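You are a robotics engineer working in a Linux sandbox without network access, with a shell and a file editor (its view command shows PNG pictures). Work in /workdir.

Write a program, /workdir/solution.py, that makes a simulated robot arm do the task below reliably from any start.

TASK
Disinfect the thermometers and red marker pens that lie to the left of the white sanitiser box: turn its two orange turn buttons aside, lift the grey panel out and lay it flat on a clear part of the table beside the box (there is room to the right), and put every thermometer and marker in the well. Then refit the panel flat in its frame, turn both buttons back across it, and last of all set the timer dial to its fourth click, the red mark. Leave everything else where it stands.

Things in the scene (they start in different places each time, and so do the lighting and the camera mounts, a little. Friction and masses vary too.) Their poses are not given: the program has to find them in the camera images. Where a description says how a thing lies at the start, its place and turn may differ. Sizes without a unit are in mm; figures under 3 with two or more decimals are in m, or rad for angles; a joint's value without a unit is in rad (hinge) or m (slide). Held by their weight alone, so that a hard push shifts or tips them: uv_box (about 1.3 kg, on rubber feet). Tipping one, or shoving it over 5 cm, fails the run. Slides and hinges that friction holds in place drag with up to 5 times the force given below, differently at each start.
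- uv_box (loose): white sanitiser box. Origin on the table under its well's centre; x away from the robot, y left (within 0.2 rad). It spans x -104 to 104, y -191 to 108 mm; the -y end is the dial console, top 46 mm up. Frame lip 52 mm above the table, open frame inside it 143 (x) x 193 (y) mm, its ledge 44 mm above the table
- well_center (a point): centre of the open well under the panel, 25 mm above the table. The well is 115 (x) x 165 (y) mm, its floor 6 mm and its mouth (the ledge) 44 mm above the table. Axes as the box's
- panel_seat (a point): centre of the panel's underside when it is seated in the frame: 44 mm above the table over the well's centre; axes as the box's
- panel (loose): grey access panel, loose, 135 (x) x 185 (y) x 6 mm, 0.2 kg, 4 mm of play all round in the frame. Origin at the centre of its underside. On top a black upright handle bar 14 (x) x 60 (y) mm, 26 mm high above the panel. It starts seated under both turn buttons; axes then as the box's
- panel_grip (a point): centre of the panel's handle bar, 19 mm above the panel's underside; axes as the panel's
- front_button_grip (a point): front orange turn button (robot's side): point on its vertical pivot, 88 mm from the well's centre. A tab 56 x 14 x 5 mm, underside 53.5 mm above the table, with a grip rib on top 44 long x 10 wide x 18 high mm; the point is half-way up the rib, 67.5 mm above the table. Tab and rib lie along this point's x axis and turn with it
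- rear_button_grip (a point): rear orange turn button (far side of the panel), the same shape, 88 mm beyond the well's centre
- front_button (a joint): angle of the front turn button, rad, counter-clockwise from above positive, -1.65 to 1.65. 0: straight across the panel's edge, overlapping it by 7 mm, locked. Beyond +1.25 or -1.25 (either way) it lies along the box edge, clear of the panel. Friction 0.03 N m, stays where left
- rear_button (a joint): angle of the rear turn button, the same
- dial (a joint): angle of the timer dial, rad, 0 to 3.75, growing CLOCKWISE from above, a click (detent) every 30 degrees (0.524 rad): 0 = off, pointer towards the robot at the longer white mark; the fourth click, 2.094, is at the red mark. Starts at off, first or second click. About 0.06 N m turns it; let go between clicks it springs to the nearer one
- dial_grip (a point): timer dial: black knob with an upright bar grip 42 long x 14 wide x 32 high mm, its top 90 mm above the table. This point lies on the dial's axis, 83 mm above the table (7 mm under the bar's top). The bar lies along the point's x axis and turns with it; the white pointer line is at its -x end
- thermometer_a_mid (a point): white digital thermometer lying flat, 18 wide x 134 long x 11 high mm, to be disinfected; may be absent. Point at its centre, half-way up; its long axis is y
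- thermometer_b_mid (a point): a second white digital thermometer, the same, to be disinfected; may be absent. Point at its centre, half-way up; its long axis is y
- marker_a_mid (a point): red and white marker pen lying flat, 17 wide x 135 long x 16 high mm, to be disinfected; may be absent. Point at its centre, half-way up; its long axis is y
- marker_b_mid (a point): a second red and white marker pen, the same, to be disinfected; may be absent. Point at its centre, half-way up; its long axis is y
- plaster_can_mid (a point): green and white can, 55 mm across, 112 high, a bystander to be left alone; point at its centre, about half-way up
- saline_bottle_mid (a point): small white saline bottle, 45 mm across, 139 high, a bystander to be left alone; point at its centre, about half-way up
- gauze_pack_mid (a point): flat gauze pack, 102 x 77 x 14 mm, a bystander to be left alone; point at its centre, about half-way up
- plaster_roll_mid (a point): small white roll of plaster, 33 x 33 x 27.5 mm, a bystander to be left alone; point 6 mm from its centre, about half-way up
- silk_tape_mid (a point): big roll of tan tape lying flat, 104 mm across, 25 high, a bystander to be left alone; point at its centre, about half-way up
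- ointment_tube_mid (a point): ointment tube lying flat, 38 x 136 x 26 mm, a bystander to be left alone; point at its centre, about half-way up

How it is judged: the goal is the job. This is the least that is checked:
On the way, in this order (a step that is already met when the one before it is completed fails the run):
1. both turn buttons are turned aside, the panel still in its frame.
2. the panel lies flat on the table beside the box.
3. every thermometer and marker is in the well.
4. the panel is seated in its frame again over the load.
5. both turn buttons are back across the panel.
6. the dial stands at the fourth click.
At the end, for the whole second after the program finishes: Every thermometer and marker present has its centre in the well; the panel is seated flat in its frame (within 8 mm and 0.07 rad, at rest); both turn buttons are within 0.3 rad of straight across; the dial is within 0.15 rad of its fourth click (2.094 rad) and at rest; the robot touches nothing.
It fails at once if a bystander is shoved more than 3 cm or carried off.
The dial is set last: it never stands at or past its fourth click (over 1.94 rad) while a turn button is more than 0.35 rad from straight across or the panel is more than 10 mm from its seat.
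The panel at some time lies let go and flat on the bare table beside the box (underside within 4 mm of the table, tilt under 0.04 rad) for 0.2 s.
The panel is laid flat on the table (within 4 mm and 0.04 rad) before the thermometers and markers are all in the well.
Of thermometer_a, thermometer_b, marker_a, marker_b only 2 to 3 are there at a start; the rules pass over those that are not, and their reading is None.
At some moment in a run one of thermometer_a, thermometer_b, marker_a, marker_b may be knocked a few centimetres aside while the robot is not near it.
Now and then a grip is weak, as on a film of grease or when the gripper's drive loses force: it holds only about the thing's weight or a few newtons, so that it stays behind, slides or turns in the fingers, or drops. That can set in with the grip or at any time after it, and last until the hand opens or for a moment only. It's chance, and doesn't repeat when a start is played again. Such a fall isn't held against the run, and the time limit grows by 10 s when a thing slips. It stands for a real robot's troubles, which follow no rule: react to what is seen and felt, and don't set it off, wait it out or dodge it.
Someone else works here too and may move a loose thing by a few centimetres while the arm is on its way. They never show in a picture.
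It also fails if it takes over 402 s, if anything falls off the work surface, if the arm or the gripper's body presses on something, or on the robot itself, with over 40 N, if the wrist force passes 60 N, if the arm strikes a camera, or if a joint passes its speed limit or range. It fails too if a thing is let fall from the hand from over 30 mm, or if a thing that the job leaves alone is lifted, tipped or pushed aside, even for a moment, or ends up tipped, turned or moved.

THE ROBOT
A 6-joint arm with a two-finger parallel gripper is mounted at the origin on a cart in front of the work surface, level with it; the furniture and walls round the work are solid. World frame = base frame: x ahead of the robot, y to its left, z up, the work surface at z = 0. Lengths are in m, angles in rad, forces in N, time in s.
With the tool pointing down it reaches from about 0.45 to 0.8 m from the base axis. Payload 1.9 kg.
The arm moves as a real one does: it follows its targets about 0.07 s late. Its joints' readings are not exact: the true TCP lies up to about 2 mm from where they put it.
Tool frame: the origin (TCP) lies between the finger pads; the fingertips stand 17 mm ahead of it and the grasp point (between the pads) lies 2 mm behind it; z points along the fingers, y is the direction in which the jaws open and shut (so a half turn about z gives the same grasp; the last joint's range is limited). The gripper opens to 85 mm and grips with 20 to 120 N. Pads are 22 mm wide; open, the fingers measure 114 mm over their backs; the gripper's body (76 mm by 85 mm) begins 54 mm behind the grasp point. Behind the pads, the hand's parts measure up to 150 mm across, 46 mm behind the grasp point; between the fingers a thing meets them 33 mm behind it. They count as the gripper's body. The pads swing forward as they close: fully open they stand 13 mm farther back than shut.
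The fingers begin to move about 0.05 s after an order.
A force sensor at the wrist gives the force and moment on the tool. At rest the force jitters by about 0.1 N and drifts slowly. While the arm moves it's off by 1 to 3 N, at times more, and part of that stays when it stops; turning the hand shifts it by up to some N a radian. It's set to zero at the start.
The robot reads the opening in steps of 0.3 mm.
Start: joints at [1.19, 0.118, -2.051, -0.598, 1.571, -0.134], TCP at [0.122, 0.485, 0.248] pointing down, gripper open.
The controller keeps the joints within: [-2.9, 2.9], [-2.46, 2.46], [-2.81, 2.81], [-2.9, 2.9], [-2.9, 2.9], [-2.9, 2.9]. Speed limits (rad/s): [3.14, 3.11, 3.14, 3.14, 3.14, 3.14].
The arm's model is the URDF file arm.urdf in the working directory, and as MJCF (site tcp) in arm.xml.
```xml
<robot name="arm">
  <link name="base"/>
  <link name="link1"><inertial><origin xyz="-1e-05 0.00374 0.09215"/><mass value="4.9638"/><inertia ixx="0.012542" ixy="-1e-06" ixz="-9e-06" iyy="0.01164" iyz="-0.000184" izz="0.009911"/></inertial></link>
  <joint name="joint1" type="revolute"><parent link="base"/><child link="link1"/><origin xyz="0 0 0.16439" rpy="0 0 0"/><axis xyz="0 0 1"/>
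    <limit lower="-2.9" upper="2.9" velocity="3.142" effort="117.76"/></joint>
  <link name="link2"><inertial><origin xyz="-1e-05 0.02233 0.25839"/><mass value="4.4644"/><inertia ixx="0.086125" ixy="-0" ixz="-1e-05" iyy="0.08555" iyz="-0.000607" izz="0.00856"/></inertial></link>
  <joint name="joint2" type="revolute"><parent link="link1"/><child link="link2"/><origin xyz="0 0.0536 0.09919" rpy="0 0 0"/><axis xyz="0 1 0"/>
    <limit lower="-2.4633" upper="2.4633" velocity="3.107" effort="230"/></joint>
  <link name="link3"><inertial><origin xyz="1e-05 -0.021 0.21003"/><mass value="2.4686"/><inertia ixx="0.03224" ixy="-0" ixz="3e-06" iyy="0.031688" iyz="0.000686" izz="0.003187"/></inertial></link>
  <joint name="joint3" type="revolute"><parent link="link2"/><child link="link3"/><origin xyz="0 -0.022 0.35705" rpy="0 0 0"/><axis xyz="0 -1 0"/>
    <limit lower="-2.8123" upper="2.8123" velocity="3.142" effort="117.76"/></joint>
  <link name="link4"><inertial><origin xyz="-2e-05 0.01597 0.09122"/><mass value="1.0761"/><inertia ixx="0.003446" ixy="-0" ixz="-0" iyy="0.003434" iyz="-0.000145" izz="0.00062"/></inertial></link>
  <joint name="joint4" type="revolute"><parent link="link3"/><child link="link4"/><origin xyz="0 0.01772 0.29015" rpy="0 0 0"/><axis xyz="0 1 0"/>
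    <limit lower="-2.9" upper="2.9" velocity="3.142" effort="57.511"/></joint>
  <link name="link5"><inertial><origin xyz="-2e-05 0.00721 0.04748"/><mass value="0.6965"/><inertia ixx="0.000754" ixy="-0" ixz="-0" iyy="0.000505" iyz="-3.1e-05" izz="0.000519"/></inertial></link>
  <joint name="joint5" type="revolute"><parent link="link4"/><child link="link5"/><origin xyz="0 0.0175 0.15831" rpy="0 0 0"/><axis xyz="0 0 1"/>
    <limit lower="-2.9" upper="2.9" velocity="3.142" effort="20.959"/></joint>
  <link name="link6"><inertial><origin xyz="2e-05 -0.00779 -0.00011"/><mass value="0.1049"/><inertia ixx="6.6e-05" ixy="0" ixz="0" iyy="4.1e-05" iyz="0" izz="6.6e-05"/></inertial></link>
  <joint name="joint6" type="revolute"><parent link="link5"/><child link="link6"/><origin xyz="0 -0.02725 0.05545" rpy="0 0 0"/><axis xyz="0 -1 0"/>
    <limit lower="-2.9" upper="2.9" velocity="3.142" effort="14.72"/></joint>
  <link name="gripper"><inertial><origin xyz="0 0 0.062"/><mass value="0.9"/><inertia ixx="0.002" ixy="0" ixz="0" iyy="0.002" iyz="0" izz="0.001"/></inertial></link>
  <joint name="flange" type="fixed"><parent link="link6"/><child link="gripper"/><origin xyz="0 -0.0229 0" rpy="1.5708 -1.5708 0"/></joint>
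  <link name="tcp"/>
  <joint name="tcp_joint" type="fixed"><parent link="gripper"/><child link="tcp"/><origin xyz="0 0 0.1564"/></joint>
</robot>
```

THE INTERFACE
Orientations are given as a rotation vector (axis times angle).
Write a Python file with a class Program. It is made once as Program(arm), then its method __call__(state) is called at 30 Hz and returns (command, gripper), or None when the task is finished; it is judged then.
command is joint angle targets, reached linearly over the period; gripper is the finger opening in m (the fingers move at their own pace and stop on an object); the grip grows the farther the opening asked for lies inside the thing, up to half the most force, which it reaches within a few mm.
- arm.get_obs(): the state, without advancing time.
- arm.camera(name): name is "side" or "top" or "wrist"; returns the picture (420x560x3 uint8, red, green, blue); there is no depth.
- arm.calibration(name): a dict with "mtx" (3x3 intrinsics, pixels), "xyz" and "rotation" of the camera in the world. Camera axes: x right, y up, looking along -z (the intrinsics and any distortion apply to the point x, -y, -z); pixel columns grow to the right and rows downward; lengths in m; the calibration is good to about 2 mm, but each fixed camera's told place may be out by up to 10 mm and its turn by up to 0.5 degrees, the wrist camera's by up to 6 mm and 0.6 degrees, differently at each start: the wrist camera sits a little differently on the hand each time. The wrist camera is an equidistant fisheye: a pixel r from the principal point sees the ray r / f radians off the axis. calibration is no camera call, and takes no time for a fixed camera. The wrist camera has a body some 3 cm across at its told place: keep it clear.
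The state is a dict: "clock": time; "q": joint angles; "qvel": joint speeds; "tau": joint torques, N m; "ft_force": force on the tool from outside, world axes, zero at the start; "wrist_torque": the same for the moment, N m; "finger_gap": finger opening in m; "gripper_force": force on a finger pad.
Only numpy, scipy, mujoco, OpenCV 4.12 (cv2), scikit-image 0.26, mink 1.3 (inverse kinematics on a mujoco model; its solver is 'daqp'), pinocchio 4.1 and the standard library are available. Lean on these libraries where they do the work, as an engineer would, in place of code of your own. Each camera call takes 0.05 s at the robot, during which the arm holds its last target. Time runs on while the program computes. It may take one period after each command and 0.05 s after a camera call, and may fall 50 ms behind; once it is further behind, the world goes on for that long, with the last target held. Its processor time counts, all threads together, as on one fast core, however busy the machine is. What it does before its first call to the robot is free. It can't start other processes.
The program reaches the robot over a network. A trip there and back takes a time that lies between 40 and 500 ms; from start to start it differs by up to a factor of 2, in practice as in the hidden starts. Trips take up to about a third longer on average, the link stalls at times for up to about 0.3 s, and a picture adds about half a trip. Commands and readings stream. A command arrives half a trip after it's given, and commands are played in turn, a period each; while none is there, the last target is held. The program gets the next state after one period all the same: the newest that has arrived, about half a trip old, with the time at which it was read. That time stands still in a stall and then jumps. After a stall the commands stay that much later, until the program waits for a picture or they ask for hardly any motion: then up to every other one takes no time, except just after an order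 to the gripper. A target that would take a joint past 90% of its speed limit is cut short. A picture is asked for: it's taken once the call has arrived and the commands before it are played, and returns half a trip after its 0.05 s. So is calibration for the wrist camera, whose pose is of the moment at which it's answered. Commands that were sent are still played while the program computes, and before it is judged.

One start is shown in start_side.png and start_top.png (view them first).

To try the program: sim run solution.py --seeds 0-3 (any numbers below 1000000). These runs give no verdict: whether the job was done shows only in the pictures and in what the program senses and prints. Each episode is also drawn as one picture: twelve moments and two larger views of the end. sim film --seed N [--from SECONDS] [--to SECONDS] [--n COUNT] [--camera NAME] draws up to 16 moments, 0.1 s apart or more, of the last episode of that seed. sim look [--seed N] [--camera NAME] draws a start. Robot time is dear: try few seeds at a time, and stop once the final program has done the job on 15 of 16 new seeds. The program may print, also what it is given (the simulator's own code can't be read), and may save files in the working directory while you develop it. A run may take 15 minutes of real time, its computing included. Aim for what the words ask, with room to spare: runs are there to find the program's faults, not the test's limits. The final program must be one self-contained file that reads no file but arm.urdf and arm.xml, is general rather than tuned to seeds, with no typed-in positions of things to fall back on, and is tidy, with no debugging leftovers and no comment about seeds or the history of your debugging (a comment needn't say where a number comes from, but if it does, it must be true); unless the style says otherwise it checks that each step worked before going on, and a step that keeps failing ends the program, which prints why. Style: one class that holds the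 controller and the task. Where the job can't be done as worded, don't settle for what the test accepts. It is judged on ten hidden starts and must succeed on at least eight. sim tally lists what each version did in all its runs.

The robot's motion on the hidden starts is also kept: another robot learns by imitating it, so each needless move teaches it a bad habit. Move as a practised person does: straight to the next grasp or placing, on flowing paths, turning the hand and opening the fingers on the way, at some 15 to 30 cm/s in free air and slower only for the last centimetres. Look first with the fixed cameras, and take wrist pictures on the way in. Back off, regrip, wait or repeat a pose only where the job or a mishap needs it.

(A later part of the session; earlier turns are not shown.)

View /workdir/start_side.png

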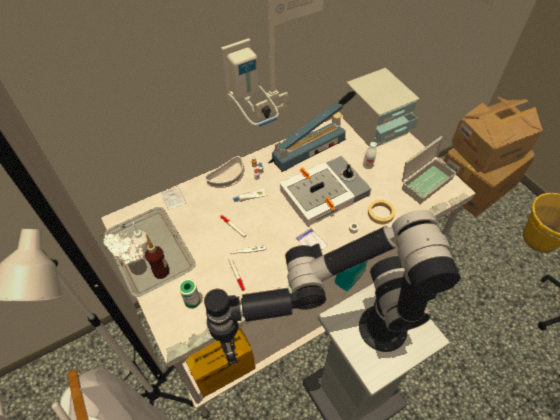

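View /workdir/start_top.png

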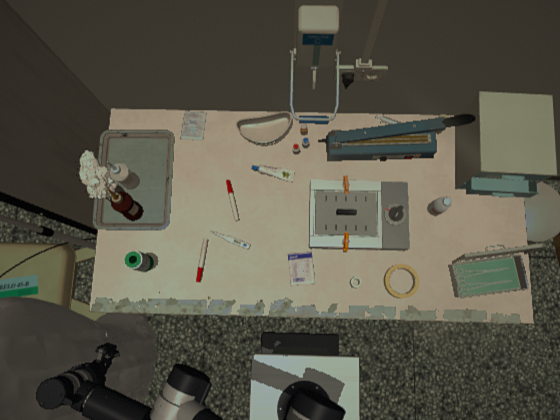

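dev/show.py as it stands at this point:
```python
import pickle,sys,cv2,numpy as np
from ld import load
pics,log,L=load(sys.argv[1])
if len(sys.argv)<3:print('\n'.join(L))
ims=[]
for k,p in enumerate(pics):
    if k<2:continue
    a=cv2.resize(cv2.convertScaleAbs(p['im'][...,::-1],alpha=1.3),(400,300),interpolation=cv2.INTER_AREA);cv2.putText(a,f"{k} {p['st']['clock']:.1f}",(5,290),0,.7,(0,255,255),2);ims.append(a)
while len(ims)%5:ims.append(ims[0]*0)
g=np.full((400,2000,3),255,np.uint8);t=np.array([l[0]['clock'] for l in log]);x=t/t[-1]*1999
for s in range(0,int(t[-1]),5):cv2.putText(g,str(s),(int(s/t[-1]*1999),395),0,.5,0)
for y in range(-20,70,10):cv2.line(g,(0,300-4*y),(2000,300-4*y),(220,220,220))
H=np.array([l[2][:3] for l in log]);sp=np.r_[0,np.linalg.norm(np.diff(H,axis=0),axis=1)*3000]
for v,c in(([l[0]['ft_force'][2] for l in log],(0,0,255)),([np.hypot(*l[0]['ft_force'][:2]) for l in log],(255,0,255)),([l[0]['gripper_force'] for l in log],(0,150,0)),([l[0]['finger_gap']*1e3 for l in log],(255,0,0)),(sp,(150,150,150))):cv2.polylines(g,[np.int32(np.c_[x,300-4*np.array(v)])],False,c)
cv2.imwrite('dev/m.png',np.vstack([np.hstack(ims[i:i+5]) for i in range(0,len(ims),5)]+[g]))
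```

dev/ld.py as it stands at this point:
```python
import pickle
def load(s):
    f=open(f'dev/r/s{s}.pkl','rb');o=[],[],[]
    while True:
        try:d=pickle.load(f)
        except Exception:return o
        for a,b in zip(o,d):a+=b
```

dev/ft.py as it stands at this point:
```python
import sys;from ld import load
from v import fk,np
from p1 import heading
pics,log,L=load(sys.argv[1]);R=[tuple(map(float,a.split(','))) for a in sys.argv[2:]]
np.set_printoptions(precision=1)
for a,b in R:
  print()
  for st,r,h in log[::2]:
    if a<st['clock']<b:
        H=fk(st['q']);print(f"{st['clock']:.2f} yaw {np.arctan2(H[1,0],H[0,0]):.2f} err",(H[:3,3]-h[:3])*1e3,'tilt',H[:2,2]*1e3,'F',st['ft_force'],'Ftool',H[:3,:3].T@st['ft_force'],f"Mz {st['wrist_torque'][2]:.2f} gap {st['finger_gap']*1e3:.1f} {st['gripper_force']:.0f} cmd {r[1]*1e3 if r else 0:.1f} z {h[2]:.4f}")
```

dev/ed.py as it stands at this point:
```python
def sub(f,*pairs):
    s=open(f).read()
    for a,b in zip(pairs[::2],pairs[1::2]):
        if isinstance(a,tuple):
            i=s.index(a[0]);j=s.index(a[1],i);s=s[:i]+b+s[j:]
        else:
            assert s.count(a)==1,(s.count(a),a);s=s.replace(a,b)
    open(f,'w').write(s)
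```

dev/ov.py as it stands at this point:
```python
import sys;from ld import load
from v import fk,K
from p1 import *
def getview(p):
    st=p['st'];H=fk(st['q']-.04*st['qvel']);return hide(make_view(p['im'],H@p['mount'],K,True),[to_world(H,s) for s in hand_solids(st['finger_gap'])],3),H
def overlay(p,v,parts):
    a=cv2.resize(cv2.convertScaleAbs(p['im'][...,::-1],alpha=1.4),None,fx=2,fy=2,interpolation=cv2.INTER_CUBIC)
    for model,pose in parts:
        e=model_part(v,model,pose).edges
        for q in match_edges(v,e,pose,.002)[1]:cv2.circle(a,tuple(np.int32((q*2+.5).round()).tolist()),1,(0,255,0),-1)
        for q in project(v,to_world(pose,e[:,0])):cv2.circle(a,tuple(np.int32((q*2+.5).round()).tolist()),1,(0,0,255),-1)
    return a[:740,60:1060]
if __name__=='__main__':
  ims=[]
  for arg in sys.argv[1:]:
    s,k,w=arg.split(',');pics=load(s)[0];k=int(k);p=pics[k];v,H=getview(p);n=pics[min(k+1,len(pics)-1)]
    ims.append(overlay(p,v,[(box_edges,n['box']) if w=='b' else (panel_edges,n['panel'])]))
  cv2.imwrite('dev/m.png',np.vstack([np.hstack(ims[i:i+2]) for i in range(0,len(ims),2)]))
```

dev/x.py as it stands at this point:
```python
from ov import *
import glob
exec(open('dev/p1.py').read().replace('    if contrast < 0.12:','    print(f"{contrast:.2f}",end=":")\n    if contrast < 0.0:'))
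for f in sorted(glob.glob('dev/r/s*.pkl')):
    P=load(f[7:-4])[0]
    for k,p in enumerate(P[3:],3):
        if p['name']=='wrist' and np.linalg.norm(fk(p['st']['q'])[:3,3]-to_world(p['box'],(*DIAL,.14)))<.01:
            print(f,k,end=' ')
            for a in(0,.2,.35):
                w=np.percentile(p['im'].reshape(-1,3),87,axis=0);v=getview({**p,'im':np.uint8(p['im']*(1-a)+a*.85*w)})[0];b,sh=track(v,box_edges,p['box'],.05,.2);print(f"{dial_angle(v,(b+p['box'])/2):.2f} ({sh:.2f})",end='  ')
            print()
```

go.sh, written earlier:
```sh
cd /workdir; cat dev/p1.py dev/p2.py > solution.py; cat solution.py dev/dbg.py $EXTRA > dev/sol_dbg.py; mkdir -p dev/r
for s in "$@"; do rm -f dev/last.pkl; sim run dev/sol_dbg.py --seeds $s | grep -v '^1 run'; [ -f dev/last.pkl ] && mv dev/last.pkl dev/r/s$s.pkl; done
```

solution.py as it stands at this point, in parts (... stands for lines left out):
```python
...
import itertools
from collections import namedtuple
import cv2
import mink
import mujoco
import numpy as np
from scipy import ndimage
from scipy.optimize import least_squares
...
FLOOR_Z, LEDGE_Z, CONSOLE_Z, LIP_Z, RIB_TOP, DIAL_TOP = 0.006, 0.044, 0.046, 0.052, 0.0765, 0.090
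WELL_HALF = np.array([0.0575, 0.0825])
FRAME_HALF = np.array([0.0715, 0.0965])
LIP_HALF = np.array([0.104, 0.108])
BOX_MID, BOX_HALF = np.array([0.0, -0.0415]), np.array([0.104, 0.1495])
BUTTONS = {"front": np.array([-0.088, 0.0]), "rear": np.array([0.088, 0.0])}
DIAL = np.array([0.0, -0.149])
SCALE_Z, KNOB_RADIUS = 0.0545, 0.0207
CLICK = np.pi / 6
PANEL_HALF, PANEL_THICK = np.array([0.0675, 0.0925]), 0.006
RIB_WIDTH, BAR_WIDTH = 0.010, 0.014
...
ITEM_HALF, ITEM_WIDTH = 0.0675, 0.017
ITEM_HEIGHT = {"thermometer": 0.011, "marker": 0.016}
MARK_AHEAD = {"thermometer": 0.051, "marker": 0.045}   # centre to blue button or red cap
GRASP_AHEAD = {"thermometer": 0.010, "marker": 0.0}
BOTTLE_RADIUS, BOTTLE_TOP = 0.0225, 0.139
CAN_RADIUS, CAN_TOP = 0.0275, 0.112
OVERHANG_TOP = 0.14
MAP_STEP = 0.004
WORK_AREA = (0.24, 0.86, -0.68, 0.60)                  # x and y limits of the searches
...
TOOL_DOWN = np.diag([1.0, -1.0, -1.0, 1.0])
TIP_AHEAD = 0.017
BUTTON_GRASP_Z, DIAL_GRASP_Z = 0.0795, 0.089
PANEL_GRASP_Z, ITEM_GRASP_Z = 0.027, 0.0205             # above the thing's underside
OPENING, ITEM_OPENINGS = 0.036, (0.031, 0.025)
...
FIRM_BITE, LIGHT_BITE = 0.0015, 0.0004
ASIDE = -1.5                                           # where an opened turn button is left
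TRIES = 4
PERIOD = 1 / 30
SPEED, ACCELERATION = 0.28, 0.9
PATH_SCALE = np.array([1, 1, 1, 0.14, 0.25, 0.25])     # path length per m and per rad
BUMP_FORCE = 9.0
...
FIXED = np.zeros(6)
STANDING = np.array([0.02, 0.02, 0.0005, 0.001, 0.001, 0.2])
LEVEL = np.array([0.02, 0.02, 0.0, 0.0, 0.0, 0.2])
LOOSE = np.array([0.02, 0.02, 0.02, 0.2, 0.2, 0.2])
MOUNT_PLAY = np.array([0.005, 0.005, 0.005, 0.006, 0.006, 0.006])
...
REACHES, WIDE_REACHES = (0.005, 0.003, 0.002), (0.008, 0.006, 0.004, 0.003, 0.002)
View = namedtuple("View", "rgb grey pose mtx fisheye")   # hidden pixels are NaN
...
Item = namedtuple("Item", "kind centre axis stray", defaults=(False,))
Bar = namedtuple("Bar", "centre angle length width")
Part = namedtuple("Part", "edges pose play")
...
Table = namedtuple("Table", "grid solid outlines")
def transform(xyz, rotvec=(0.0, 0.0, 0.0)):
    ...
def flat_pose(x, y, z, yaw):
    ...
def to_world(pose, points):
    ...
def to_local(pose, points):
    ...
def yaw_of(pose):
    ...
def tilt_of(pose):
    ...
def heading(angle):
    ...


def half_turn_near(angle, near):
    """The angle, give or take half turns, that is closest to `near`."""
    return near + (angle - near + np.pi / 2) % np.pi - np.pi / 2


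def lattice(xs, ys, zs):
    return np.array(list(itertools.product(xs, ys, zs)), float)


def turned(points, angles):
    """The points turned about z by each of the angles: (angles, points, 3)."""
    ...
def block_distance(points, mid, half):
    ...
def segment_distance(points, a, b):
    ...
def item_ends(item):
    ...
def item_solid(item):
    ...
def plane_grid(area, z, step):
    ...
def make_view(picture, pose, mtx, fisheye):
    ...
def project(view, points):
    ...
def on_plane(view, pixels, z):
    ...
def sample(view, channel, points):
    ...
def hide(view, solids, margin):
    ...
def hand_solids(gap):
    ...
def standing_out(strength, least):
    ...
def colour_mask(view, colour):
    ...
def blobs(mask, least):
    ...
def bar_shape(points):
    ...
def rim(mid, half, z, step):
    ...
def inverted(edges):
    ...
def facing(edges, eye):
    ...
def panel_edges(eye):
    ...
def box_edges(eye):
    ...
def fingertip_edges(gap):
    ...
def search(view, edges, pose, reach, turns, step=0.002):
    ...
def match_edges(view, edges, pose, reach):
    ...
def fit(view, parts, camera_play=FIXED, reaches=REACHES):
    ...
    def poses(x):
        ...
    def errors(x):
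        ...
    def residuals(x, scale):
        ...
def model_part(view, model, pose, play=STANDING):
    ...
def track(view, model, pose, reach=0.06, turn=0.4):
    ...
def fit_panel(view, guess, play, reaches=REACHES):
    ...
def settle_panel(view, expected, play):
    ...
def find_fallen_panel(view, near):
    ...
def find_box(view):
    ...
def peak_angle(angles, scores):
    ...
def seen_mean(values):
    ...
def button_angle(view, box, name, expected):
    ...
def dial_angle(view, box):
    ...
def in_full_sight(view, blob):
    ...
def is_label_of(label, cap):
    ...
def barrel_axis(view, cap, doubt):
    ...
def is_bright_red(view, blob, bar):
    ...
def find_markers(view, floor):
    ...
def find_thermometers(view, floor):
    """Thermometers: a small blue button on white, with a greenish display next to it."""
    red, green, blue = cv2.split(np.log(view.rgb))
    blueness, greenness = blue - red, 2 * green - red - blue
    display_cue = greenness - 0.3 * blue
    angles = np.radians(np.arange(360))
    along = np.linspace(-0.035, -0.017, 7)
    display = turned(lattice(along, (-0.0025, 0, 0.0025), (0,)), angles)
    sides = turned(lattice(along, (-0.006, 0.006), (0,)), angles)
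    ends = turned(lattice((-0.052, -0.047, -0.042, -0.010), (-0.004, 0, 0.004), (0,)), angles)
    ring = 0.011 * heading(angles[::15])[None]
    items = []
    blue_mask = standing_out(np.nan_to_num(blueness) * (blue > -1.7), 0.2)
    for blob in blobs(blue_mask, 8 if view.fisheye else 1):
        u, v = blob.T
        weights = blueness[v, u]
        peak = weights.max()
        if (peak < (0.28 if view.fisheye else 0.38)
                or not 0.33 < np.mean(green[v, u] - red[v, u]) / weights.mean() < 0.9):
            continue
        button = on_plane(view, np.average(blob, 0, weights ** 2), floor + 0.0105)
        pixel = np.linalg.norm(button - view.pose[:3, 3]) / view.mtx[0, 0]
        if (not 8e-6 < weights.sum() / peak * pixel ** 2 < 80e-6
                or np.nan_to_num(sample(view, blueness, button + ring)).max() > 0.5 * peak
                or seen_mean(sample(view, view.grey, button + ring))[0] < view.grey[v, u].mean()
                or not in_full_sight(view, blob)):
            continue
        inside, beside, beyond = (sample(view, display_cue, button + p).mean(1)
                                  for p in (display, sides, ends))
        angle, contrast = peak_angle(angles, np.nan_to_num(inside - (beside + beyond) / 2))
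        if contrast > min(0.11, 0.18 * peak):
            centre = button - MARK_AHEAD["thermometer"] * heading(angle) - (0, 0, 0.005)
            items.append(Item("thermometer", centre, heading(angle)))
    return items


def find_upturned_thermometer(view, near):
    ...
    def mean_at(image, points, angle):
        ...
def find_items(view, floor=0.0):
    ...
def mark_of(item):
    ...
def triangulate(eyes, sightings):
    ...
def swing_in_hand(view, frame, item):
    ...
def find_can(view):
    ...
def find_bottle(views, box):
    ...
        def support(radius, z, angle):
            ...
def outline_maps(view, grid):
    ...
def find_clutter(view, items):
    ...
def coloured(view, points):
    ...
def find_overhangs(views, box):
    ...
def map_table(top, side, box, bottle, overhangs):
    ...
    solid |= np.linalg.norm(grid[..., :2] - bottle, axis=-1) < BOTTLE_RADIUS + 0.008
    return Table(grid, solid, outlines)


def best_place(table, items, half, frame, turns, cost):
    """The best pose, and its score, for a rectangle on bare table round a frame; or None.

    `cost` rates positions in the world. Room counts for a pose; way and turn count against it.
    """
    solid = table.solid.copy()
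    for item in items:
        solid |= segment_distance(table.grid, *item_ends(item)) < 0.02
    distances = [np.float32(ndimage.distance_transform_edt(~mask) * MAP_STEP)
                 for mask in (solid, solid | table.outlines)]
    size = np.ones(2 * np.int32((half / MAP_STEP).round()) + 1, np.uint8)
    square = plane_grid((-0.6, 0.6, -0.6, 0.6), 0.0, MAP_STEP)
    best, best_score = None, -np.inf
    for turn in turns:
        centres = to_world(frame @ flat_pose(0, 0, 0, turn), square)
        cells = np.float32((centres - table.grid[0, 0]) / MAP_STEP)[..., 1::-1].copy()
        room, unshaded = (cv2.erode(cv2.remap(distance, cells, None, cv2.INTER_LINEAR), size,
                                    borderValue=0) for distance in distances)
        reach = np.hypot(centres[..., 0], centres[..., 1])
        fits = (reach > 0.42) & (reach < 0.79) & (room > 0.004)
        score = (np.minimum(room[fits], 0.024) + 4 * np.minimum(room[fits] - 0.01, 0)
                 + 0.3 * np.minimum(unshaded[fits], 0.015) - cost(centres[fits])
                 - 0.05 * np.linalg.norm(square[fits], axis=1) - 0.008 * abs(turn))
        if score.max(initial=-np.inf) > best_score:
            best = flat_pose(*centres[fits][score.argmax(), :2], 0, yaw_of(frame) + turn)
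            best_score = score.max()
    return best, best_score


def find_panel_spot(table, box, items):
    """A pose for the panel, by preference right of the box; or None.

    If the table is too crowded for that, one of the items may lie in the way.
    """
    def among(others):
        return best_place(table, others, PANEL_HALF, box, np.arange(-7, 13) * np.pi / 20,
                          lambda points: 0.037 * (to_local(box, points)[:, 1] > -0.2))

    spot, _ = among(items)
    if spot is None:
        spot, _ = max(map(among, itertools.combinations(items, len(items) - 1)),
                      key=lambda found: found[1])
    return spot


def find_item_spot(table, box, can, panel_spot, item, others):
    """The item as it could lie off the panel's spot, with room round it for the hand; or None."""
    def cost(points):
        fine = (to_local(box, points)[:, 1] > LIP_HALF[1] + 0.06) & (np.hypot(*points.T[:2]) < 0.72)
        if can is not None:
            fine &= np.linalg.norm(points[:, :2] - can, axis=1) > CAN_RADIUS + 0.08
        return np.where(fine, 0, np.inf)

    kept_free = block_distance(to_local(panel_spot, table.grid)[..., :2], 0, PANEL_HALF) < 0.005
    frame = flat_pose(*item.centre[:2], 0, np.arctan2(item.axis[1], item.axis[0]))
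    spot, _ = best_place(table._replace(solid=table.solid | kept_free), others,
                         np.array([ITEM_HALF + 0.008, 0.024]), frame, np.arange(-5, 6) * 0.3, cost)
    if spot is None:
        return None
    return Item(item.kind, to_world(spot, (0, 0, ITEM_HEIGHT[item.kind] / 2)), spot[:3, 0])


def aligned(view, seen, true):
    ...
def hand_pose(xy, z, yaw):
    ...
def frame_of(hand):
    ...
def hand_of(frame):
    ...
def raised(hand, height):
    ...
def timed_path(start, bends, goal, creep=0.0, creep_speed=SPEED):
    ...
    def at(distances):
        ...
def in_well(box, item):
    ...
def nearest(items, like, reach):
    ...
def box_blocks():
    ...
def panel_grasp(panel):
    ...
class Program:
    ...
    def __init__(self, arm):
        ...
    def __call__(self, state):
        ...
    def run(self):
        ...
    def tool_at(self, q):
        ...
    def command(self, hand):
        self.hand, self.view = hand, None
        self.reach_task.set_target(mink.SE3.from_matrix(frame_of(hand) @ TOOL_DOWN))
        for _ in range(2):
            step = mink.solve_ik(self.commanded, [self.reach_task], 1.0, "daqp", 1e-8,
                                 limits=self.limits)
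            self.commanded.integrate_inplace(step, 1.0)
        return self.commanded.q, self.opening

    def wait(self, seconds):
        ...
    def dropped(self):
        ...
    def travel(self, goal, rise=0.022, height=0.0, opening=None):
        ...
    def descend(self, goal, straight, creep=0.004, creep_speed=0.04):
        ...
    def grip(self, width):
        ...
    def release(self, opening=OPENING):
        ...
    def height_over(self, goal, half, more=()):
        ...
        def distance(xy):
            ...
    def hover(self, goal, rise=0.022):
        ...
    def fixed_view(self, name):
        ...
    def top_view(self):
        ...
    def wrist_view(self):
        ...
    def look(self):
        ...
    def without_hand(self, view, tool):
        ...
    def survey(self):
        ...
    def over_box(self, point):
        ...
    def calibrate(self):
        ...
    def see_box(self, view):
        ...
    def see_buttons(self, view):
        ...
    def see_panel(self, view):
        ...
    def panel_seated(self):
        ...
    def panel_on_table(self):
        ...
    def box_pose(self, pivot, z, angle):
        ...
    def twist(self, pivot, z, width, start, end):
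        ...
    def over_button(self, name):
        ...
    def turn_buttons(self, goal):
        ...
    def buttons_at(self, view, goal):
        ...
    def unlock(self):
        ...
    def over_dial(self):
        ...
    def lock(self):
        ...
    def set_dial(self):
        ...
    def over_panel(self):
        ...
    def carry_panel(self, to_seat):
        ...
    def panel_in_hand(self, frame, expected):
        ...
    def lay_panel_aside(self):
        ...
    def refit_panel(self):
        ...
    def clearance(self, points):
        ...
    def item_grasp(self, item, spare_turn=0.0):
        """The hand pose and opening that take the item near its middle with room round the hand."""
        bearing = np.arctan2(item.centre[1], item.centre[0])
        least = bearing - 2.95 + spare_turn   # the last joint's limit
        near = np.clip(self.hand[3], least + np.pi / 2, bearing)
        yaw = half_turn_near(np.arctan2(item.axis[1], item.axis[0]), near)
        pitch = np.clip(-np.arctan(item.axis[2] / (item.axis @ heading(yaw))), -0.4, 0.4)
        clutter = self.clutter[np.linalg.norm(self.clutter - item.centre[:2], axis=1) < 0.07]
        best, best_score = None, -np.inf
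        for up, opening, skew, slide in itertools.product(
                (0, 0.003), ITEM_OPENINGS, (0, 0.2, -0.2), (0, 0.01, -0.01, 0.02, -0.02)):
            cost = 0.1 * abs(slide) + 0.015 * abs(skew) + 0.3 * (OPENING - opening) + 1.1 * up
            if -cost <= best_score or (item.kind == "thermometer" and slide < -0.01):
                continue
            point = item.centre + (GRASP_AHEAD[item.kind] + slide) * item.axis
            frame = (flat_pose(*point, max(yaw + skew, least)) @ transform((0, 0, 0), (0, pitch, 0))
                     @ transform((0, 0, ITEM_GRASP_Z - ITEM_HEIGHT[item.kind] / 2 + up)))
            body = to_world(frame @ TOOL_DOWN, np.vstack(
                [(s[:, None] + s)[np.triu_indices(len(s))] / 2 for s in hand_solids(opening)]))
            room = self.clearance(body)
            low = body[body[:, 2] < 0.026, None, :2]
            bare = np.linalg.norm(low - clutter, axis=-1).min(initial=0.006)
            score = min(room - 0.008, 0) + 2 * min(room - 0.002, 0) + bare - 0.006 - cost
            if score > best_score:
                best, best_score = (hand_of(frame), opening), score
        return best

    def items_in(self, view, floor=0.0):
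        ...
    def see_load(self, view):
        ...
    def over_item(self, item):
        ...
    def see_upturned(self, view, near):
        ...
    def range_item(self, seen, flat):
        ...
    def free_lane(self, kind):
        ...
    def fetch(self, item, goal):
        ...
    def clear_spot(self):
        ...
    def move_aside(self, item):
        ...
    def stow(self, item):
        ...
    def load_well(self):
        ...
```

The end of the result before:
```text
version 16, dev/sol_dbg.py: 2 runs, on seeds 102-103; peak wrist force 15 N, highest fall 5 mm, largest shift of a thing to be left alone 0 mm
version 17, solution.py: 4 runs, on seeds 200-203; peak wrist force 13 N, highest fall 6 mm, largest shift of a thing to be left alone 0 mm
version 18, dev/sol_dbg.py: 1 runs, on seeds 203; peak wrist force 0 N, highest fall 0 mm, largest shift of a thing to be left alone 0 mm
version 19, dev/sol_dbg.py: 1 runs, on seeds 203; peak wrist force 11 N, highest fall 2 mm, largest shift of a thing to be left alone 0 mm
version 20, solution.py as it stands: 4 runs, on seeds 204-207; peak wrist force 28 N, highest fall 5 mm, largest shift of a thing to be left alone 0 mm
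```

```bash
cd /workdir && bash dev/go.sh 206; python3 dev/show.py 206 q; python3 - <<'E'
import sys,os;sys.path.insert(0,'dev')
from ld import load;import numpy as np
log=load(206)[1];t=max(log,key=lambda l:np.linalg.norm(l[0]['ft_force']))[0]['clock'];os.system(f'python3 dev/ft.py 206 {t-.8},{t+.6}')
E
```

View /workdir/dev/m.png

```text
seed 206: ran (88.23 s, 1.34 s of it while the program computed)
  peaks (forces smoothed over 0.04 s; joint_speed as a share of its limit): {'wrist_N': 36.58, 'joint_speed': 0.63}; upsets: ['thermometer_a was moved 22 mm at 16.8 s', 'thermometer_b knocked at 63.9 s']
  printed:
    The hand met something on its way down.
    The thermometer slipped from the fingers.
    Done: 3 items in the well, panel locked, dial at 2.10 rad.
seed 206 drawn, picture: /workdir/pics/film_50_206.png

32.48 yaw -2.39 err [ 14.6 -27.5   0.7] tilt [-40.7  60.2] F [ 0.3 -0.  -2.1] Ftool [-0.1 -0.4  2.1] Mz 0.01 gap 12.9 60 cmd 13.6 z 0.0499
32.57 yaw -2.39 err [ 14.8 -27.4   4.7] tilt [-40.6  60.2] F [ 0.4 -0.2 -2. ] Ftool [-0.1 -0.5  2. ] Mz 0.02 gap 12.9 60 cmd 13.6 z 0.0459
32.63 yaw -2.39 err [ 14.8 -27.3  10.9] tilt [-40.5  60.3] F [ 0.3 -0.1 -2. ] Ftool [-0.2 -0.4  2. ] Mz 0.00 gap 12.9 60 cmd 13.6 z 0.0397
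32.71 yaw -2.39 err [ 14.8 -27.2  16.1] tilt [-40.7  60.7] F [ 0.2 -0.1 -2.1] Ftool [-0.1 -0.4  2. ] Mz 0.02 gap 12.9 60 cmd 13.6 z 0.0345
32.77 yaw -2.39 err [ 14.7 -27.2  19.2] tilt [-40.6  60.9] F [ 0.3 -0.2 -2. ] Ftool [-0.1 -0.4  2. ] Mz 0.01 gap 13.7 17 cmd 13.6 z 0.0315
32.84 yaw -2.39 err [ 15.  -27.1  21.3] tilt [-38.5  62. ] F [-0.1 -0.1 -1.7] Ftool [ 0.1 -0.1  1.7] Mz 0.02 gap 13.7 16 cmd 13.6 z 0.0297
32.91 yaw -2.39 err [ 15.7 -26.6  21.5] tilt [-34.1  64.4] F [ 0.2 -0.7 -0. ] Ftool [ 0.3 -0.6 -0. ] Mz 0.02 gap 13.7 16 cmd 13.6 z 0.0285
32.98 yaw -2.39 err [ 15.6 -26.5  16.5] tilt [-33.8  65.3] F [-1.6  1.2  5.1] Ftool [ 0.3  2.3 -4.9] Mz 0.02 gap 13.7 18 cmd 13.6 z 0.0280
33.04 yaw -2.39 err [ 15.1 -25.8  10. ] tilt [-35.2  68.7] F [-7.3  9.  21.3] Ftool [ -1.3  13.1 -20.3] Mz 0.02 gap 13.9 56 cmd 13.6 z 0.0284
33.10 yaw -2.39 err [ 14.9 -25.2   4.6] tilt [-34.1  70.5] F [-11.5  10.4  32.5] Ftool [  0.5  17.8 -31.2] Mz -0.07 gap 13.9 77 cmd 13.6 z 0.0308
33.17 yaw -2.39 err [ 15.3 -24.6  -1.5] tilt [-31.9  71.7] F [-8.2 12.  25.4] Ftool [ -2.9  16.2 -24.2] Mz -0.01 gap 13.9 77 cmd 13.6 z 0.0356
33.23 yaw -2.39 err [ 15.1 -24.7  -7. ] tilt [-32.8  71.2] F [-8.8  9.6 27.9] Ftool [ -0.9  15.  -26.9] Mz -0.00 gap 13.9 89 cmd 13.6 z 0.0397
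33.31 yaw -2.39 err [ 15.3 -24.5  -8.8] tilt [-31.9  71.7] F [-10.8  10.1  30. ] Ftool [  0.2  17.  -28.8] Mz -0.08 gap 13.9 91 cmd 13.6 z 0.0411
33.38 yaw -2.39 err [ 15.3 -24.5  -8.9] tilt [-31.8  71.7] F [-10.1   9.9  29.3] Ftool [ -0.2  16.3 -28.2] Mz -0.05 gap 13.9 90 cmd 13.6 z 0.0413
33.44 yaw -2.39 err [ 15.4 -24.5  -8.2] tilt [-31.5  71.8] F [-7.7  8.1 24. ] Ftool [ -0.6  12.9 -23.1] Mz -0.06 gap 13.9 83 cmd 36.0 z 0.0413
33.51 yaw -2.39 err [ 15.2 -24.8  -6.1] tilt [-33.7  70.3] F [-1.5  3.3 12.2] Ftool [ -1.5   4.4 -11.9] Mz 0.05 gap 13.9 65 cmd 36.0 z 0.0413
33.52 yaw -2.39 err [ 15.2 -24.9  -5.8] tilt [-34.1  70. ] F [-0.7  2.5 10.7] Ftool [ -1.5   3.1 -10.5] Mz 0.07 gap 13.9 62 cmd 36.0 z 0.0413
33.58 yaw -2.39 err [ 14.8 -25.3  -2.7] tilt [-36.8  67.9] F [ 0.8 -0.5 -1.5] Ftool [-0.2 -1.   1.4] Mz 0.01 gap 13.9 12 cmd 36.0 z 0.0413
33.66 yaw -2.39 err [ 13.9 -25.8  -0.9] tilt [-39.6  66. ] F [-0.   0.2 -1.8] Ftool [-0.1  0.   1.8] Mz 0.04 gap 13.7 10 cmd 36.0 z 0.0413
```

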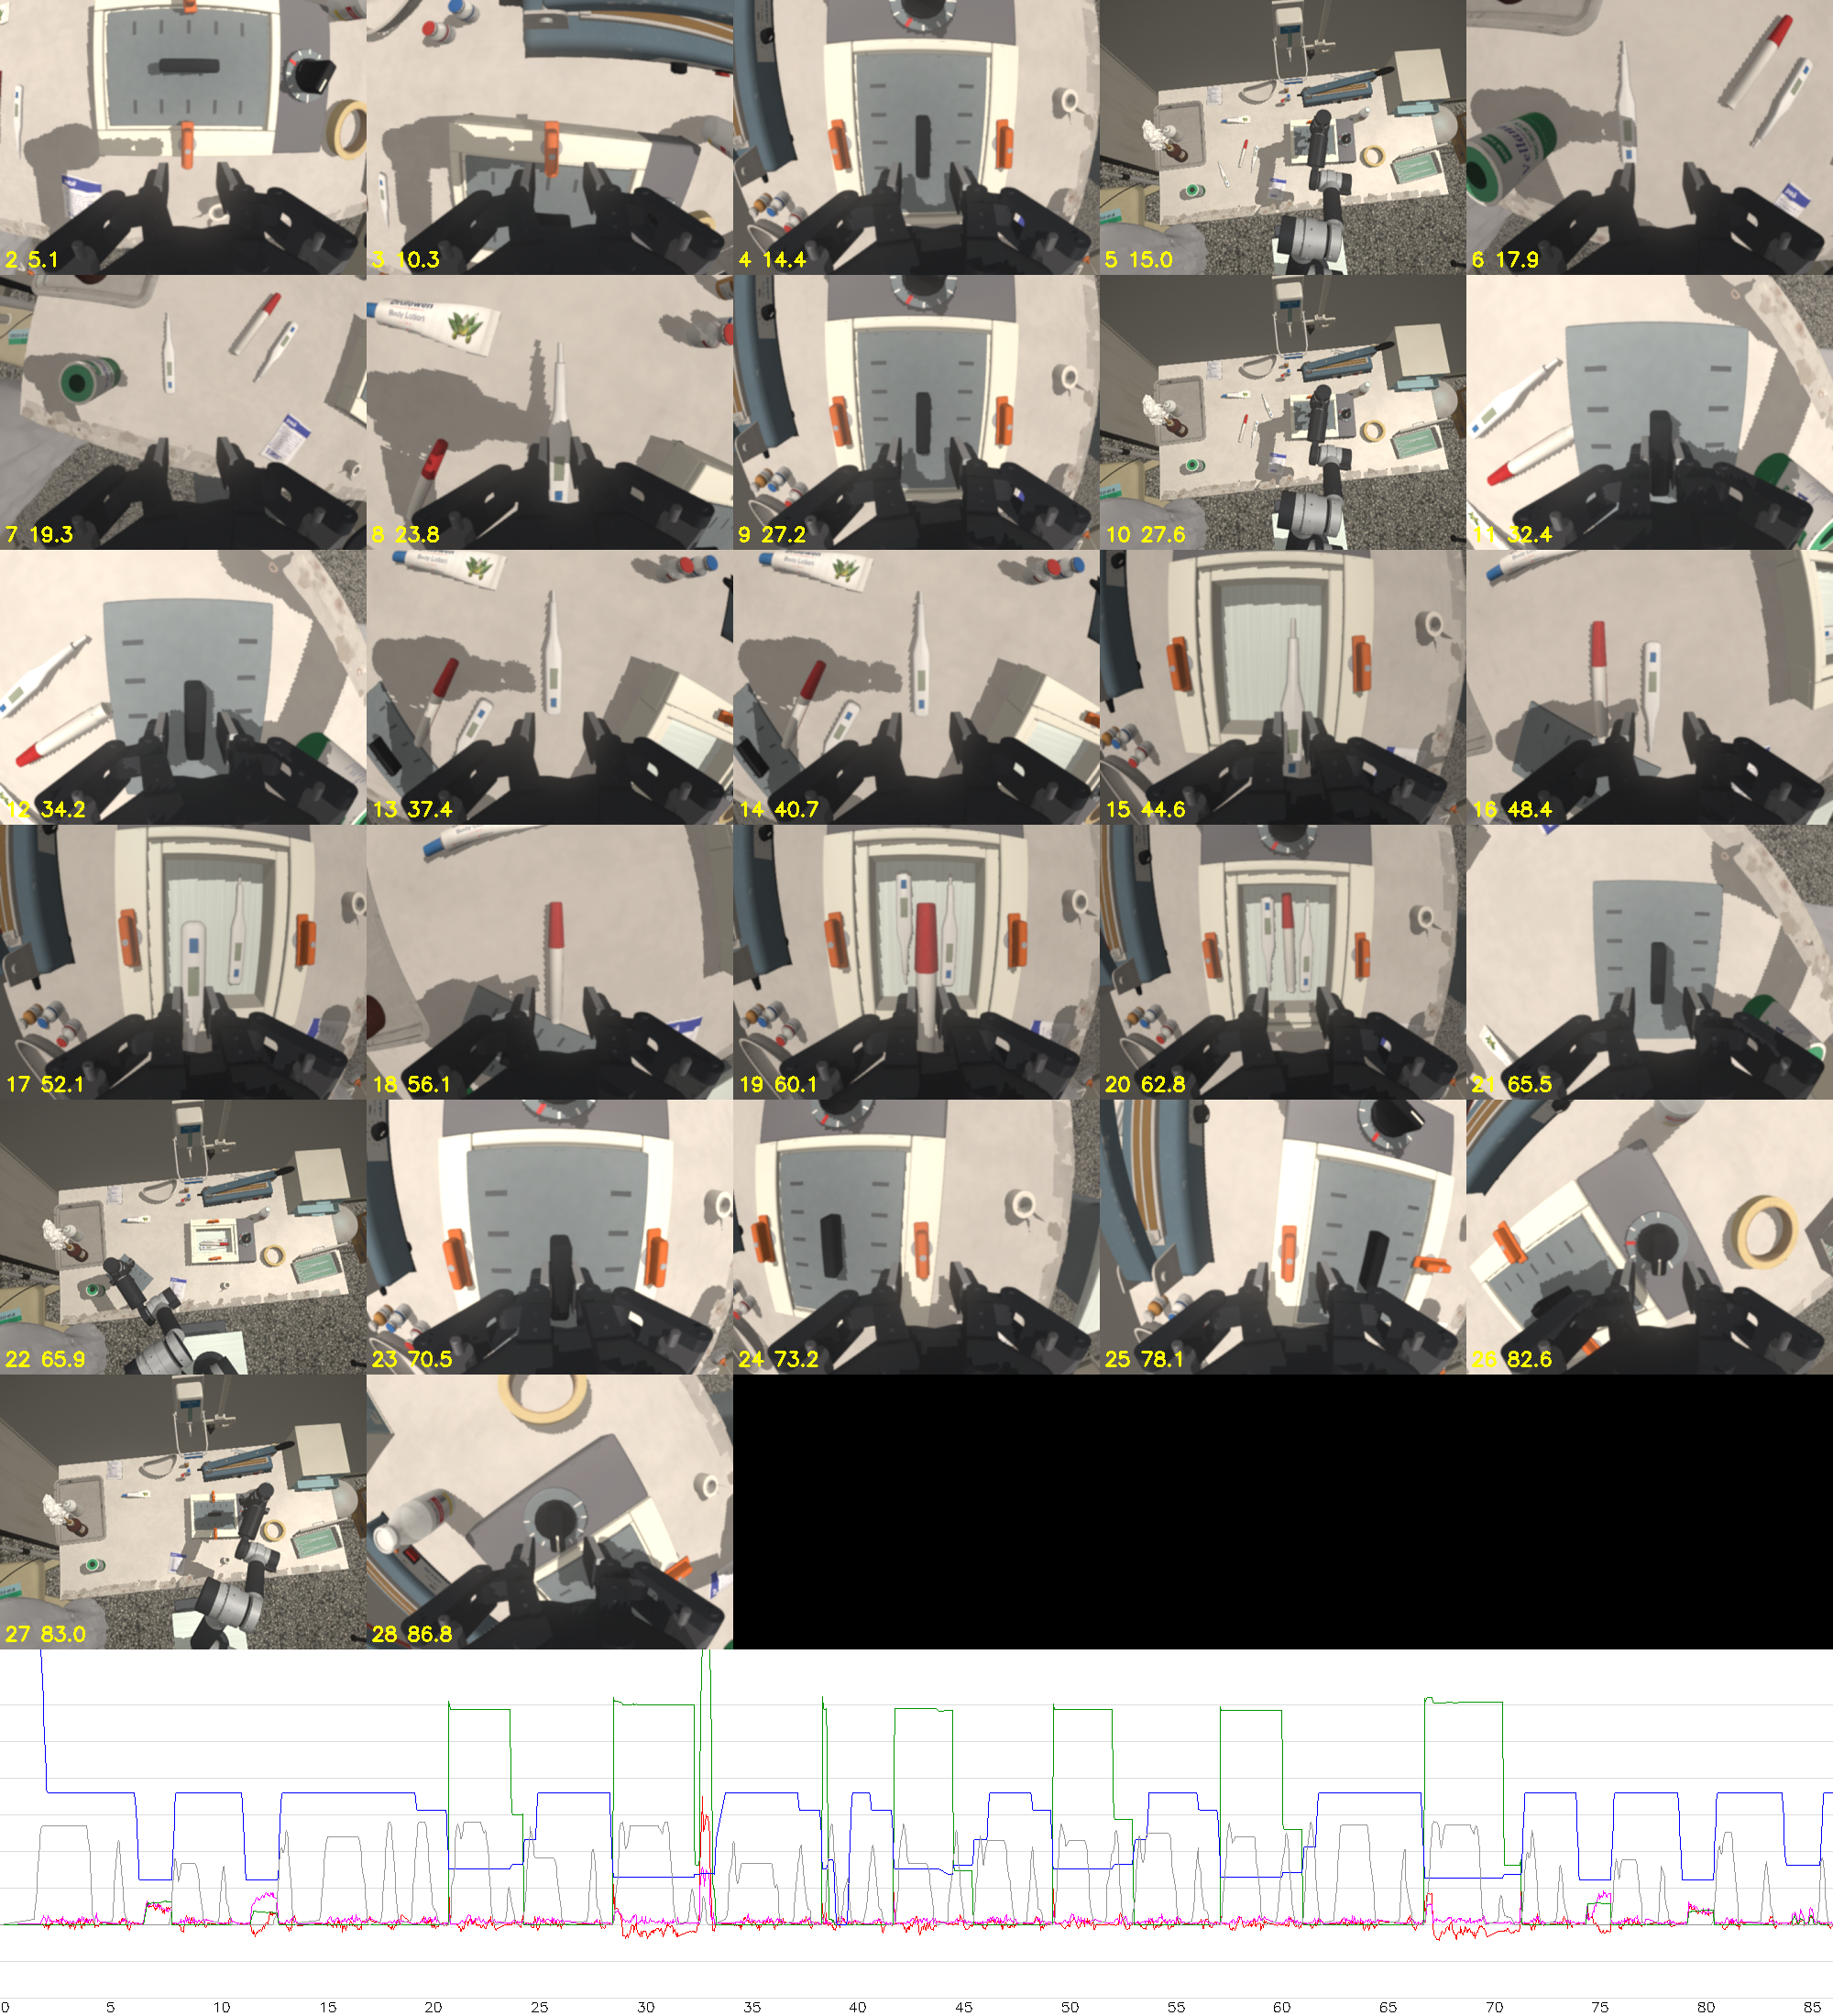

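```bash
cd /workdir && cat > dev/e.py <<'E'
from ed import sub
sub('dev/p1.py','def lattice','''def least_yaw(points):
    """The farthest clockwise that the last joint can turn the hand over these points."""
    return np.arctan2(points[..., 1], points[..., 0]) - 2.95


def lattice''','cost(centres[fits])','cost(centres[fits], turn)',
'`cost` rates positions in the world. Room counts for a pose; way and turn count against it.','Room counts for a pose; its way and turn from the frame, and its `cost`, count against it.',
('    def among(others)','    spot, _ = among'),'''    def cost(points, turn):
        reachable = yaw_of(box) + turn - np.pi / 2 > least_yaw(points) + 0.1
        return np.where(reachable, 0.037 * (to_local(box, points)[:, 1] > -0.2), np.inf)

    def among(others):
        return best_place(table, others, PANEL_HALF, box, np.arange(-7, 16) * np.pi / 20, cost)

''','    def cost(points):','    def cost(points, _):')
sub('dev/p2.py',"least = bearing - 2.95 + spare_turn   # the last joint's limit",'least = least_yaw(item.centre) + spare_turn',
'''        self.reach_task.set_target(mink.SE3.from_matrix(frame_of(hand) @ TOOL_DOWN))
''','''        frame = frame_of(hand) @ flat_pose(0, 0, 0, max(least_yaw(hand) - hand[3], 0))
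        self.reach_task.set_target(mink.SE3.from_matrix(frame @ TOOL_DOWN))
''')
E
PYTHONPATH=dev python3 dev/e.py; cat dev/p1.py dev/p2.py > solution.py; python3 dev/t6.py; cat > dev/x.py <<'E'
from ov import *
sys.path.insert(0,'.');import solution as s
P=s.Program(None);P.opening=0
for xy in((.3,.3),(.4,.36),(.42,0),(.6,.4),(.75,.2),(.55,-.45),(.3,-.3)):
  for z in (.02,.24):
    P.commanded.update(np.array([1.19, 0.118, -2.051, -0.598, 1.571, -0.134]));h=s.hand_of(P.tool_at(P.commanded.q)@s.TOOL_DOWN)
    g=s.hand_pose(xy,z,s.least_yaw(np.array(xy)))
    for k in s.timed_path(h,[],g):q=P.command(k)[0]
    print(xy,z,q.round(2),np.abs(P.tool_at(q)-s.frame_of(g)@s.TOOL_DOWN).max().round(4))
v=getview(load(206)[0][6])[0]
src=open('dev/p1.py').read().replace('        if (not 8e-6','        print(blob.mean(0),peak,weights.sum() / peak * pixel ** 2,np.nan_to_num(sample(view, blueness, button + ring)).max(),seen_mean(sample(view, view.grey, button + ring))[0], view.grey[v, u].mean(),in_full_sight(view, blob))\n        if (not 8e-6').replace('        if contrast > min','        print("c",contrast)\n        if contrast > min')
exec(src);find_thermometers(v,0)
E
python3 dev/x.py
```

```text
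115 Item(kind='thermometer', centre=array([0.6003, 0.3335, 0.0055]), axis=array([ 0.7431, -0.6691,  0.    ]), stray=False)
168 Item(kind='marker', centre=array([0.3655, 0.3166, 0.008 ]), axis=array([-0.1322,  0.9912,  0.    ]), stray=False)
[(44, 'LL'), (78, 'LL'), (92, 'LL'), (101, 'LL'), (111, 'LL'), (115, 'NL'), (130, 'LL'), (146, 'LL'), (168, 'NL')] []
(0.3, 0.3) 0.02 [ 0.63  0.8  -2.52 -1.75  1.57  2.79] 0.0
(0.3, 0.3) 0.24 [ 0.63 -0.08 -2.29 -0.64  1.57  2.79] 0.0
(0.4, 0.36) 0.02 [ 0.61  0.81 -2.12 -1.36  1.57  2.83] 0.0
(0.4, 0.36) 0.24 [ 0.61  0.23 -1.94 -0.6   1.57  2.83] 0.0
(0.42, 0) 0.02 [-0.16  0.8  -2.53 -1.77  1.57  2.79] 0.0
(0.42, 0) 0.24 [-0.16 -0.09 -2.3  -0.64  1.57  2.79] 0.0
(0.6, 0.4) 0.02 [ 0.5   1.05 -1.36 -0.83  1.57  2.86] 0.0
(0.6, 0.4) 0.24 [ 0.5   0.7  -1.19 -0.32  1.57  2.86] 0.0
(0.75, 0.2) 0.02 [ 0.17  1.17 -1.05 -0.65  1.57  2.86] 0.0
(0.75, 0.2) 0.24 [ 0.17  0.87 -0.86 -0.16  1.57  2.86] 0.0
(0.55, -0.45) 0.02 [-0.78  1.03 -1.41 -0.87  1.57  2.86] 0.0
(0.55, -0.45) 0.24 [-0.78  0.67 -1.25 -0.34  1.57  2.86] 0.0
(0.3, -0.3) 0.02 [-0.94  0.8  -2.52 -1.75  1.57  2.79] 0.0
(0.3, -0.3) 0.24 [-0.94 -0.08 -2.29 -0.64  1.57  2.79] 0.0
[518.5556 106.6389] 1.0138901 2.2775881409066804e-05 0.05163812 1.0004606246948242 0.83332086 True
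c 0.24226843
[247.9167 235.5119] 0.7034459 3.4708046091166474e-05 0.04351405 0.9133805168999566 0.8498473 False
```

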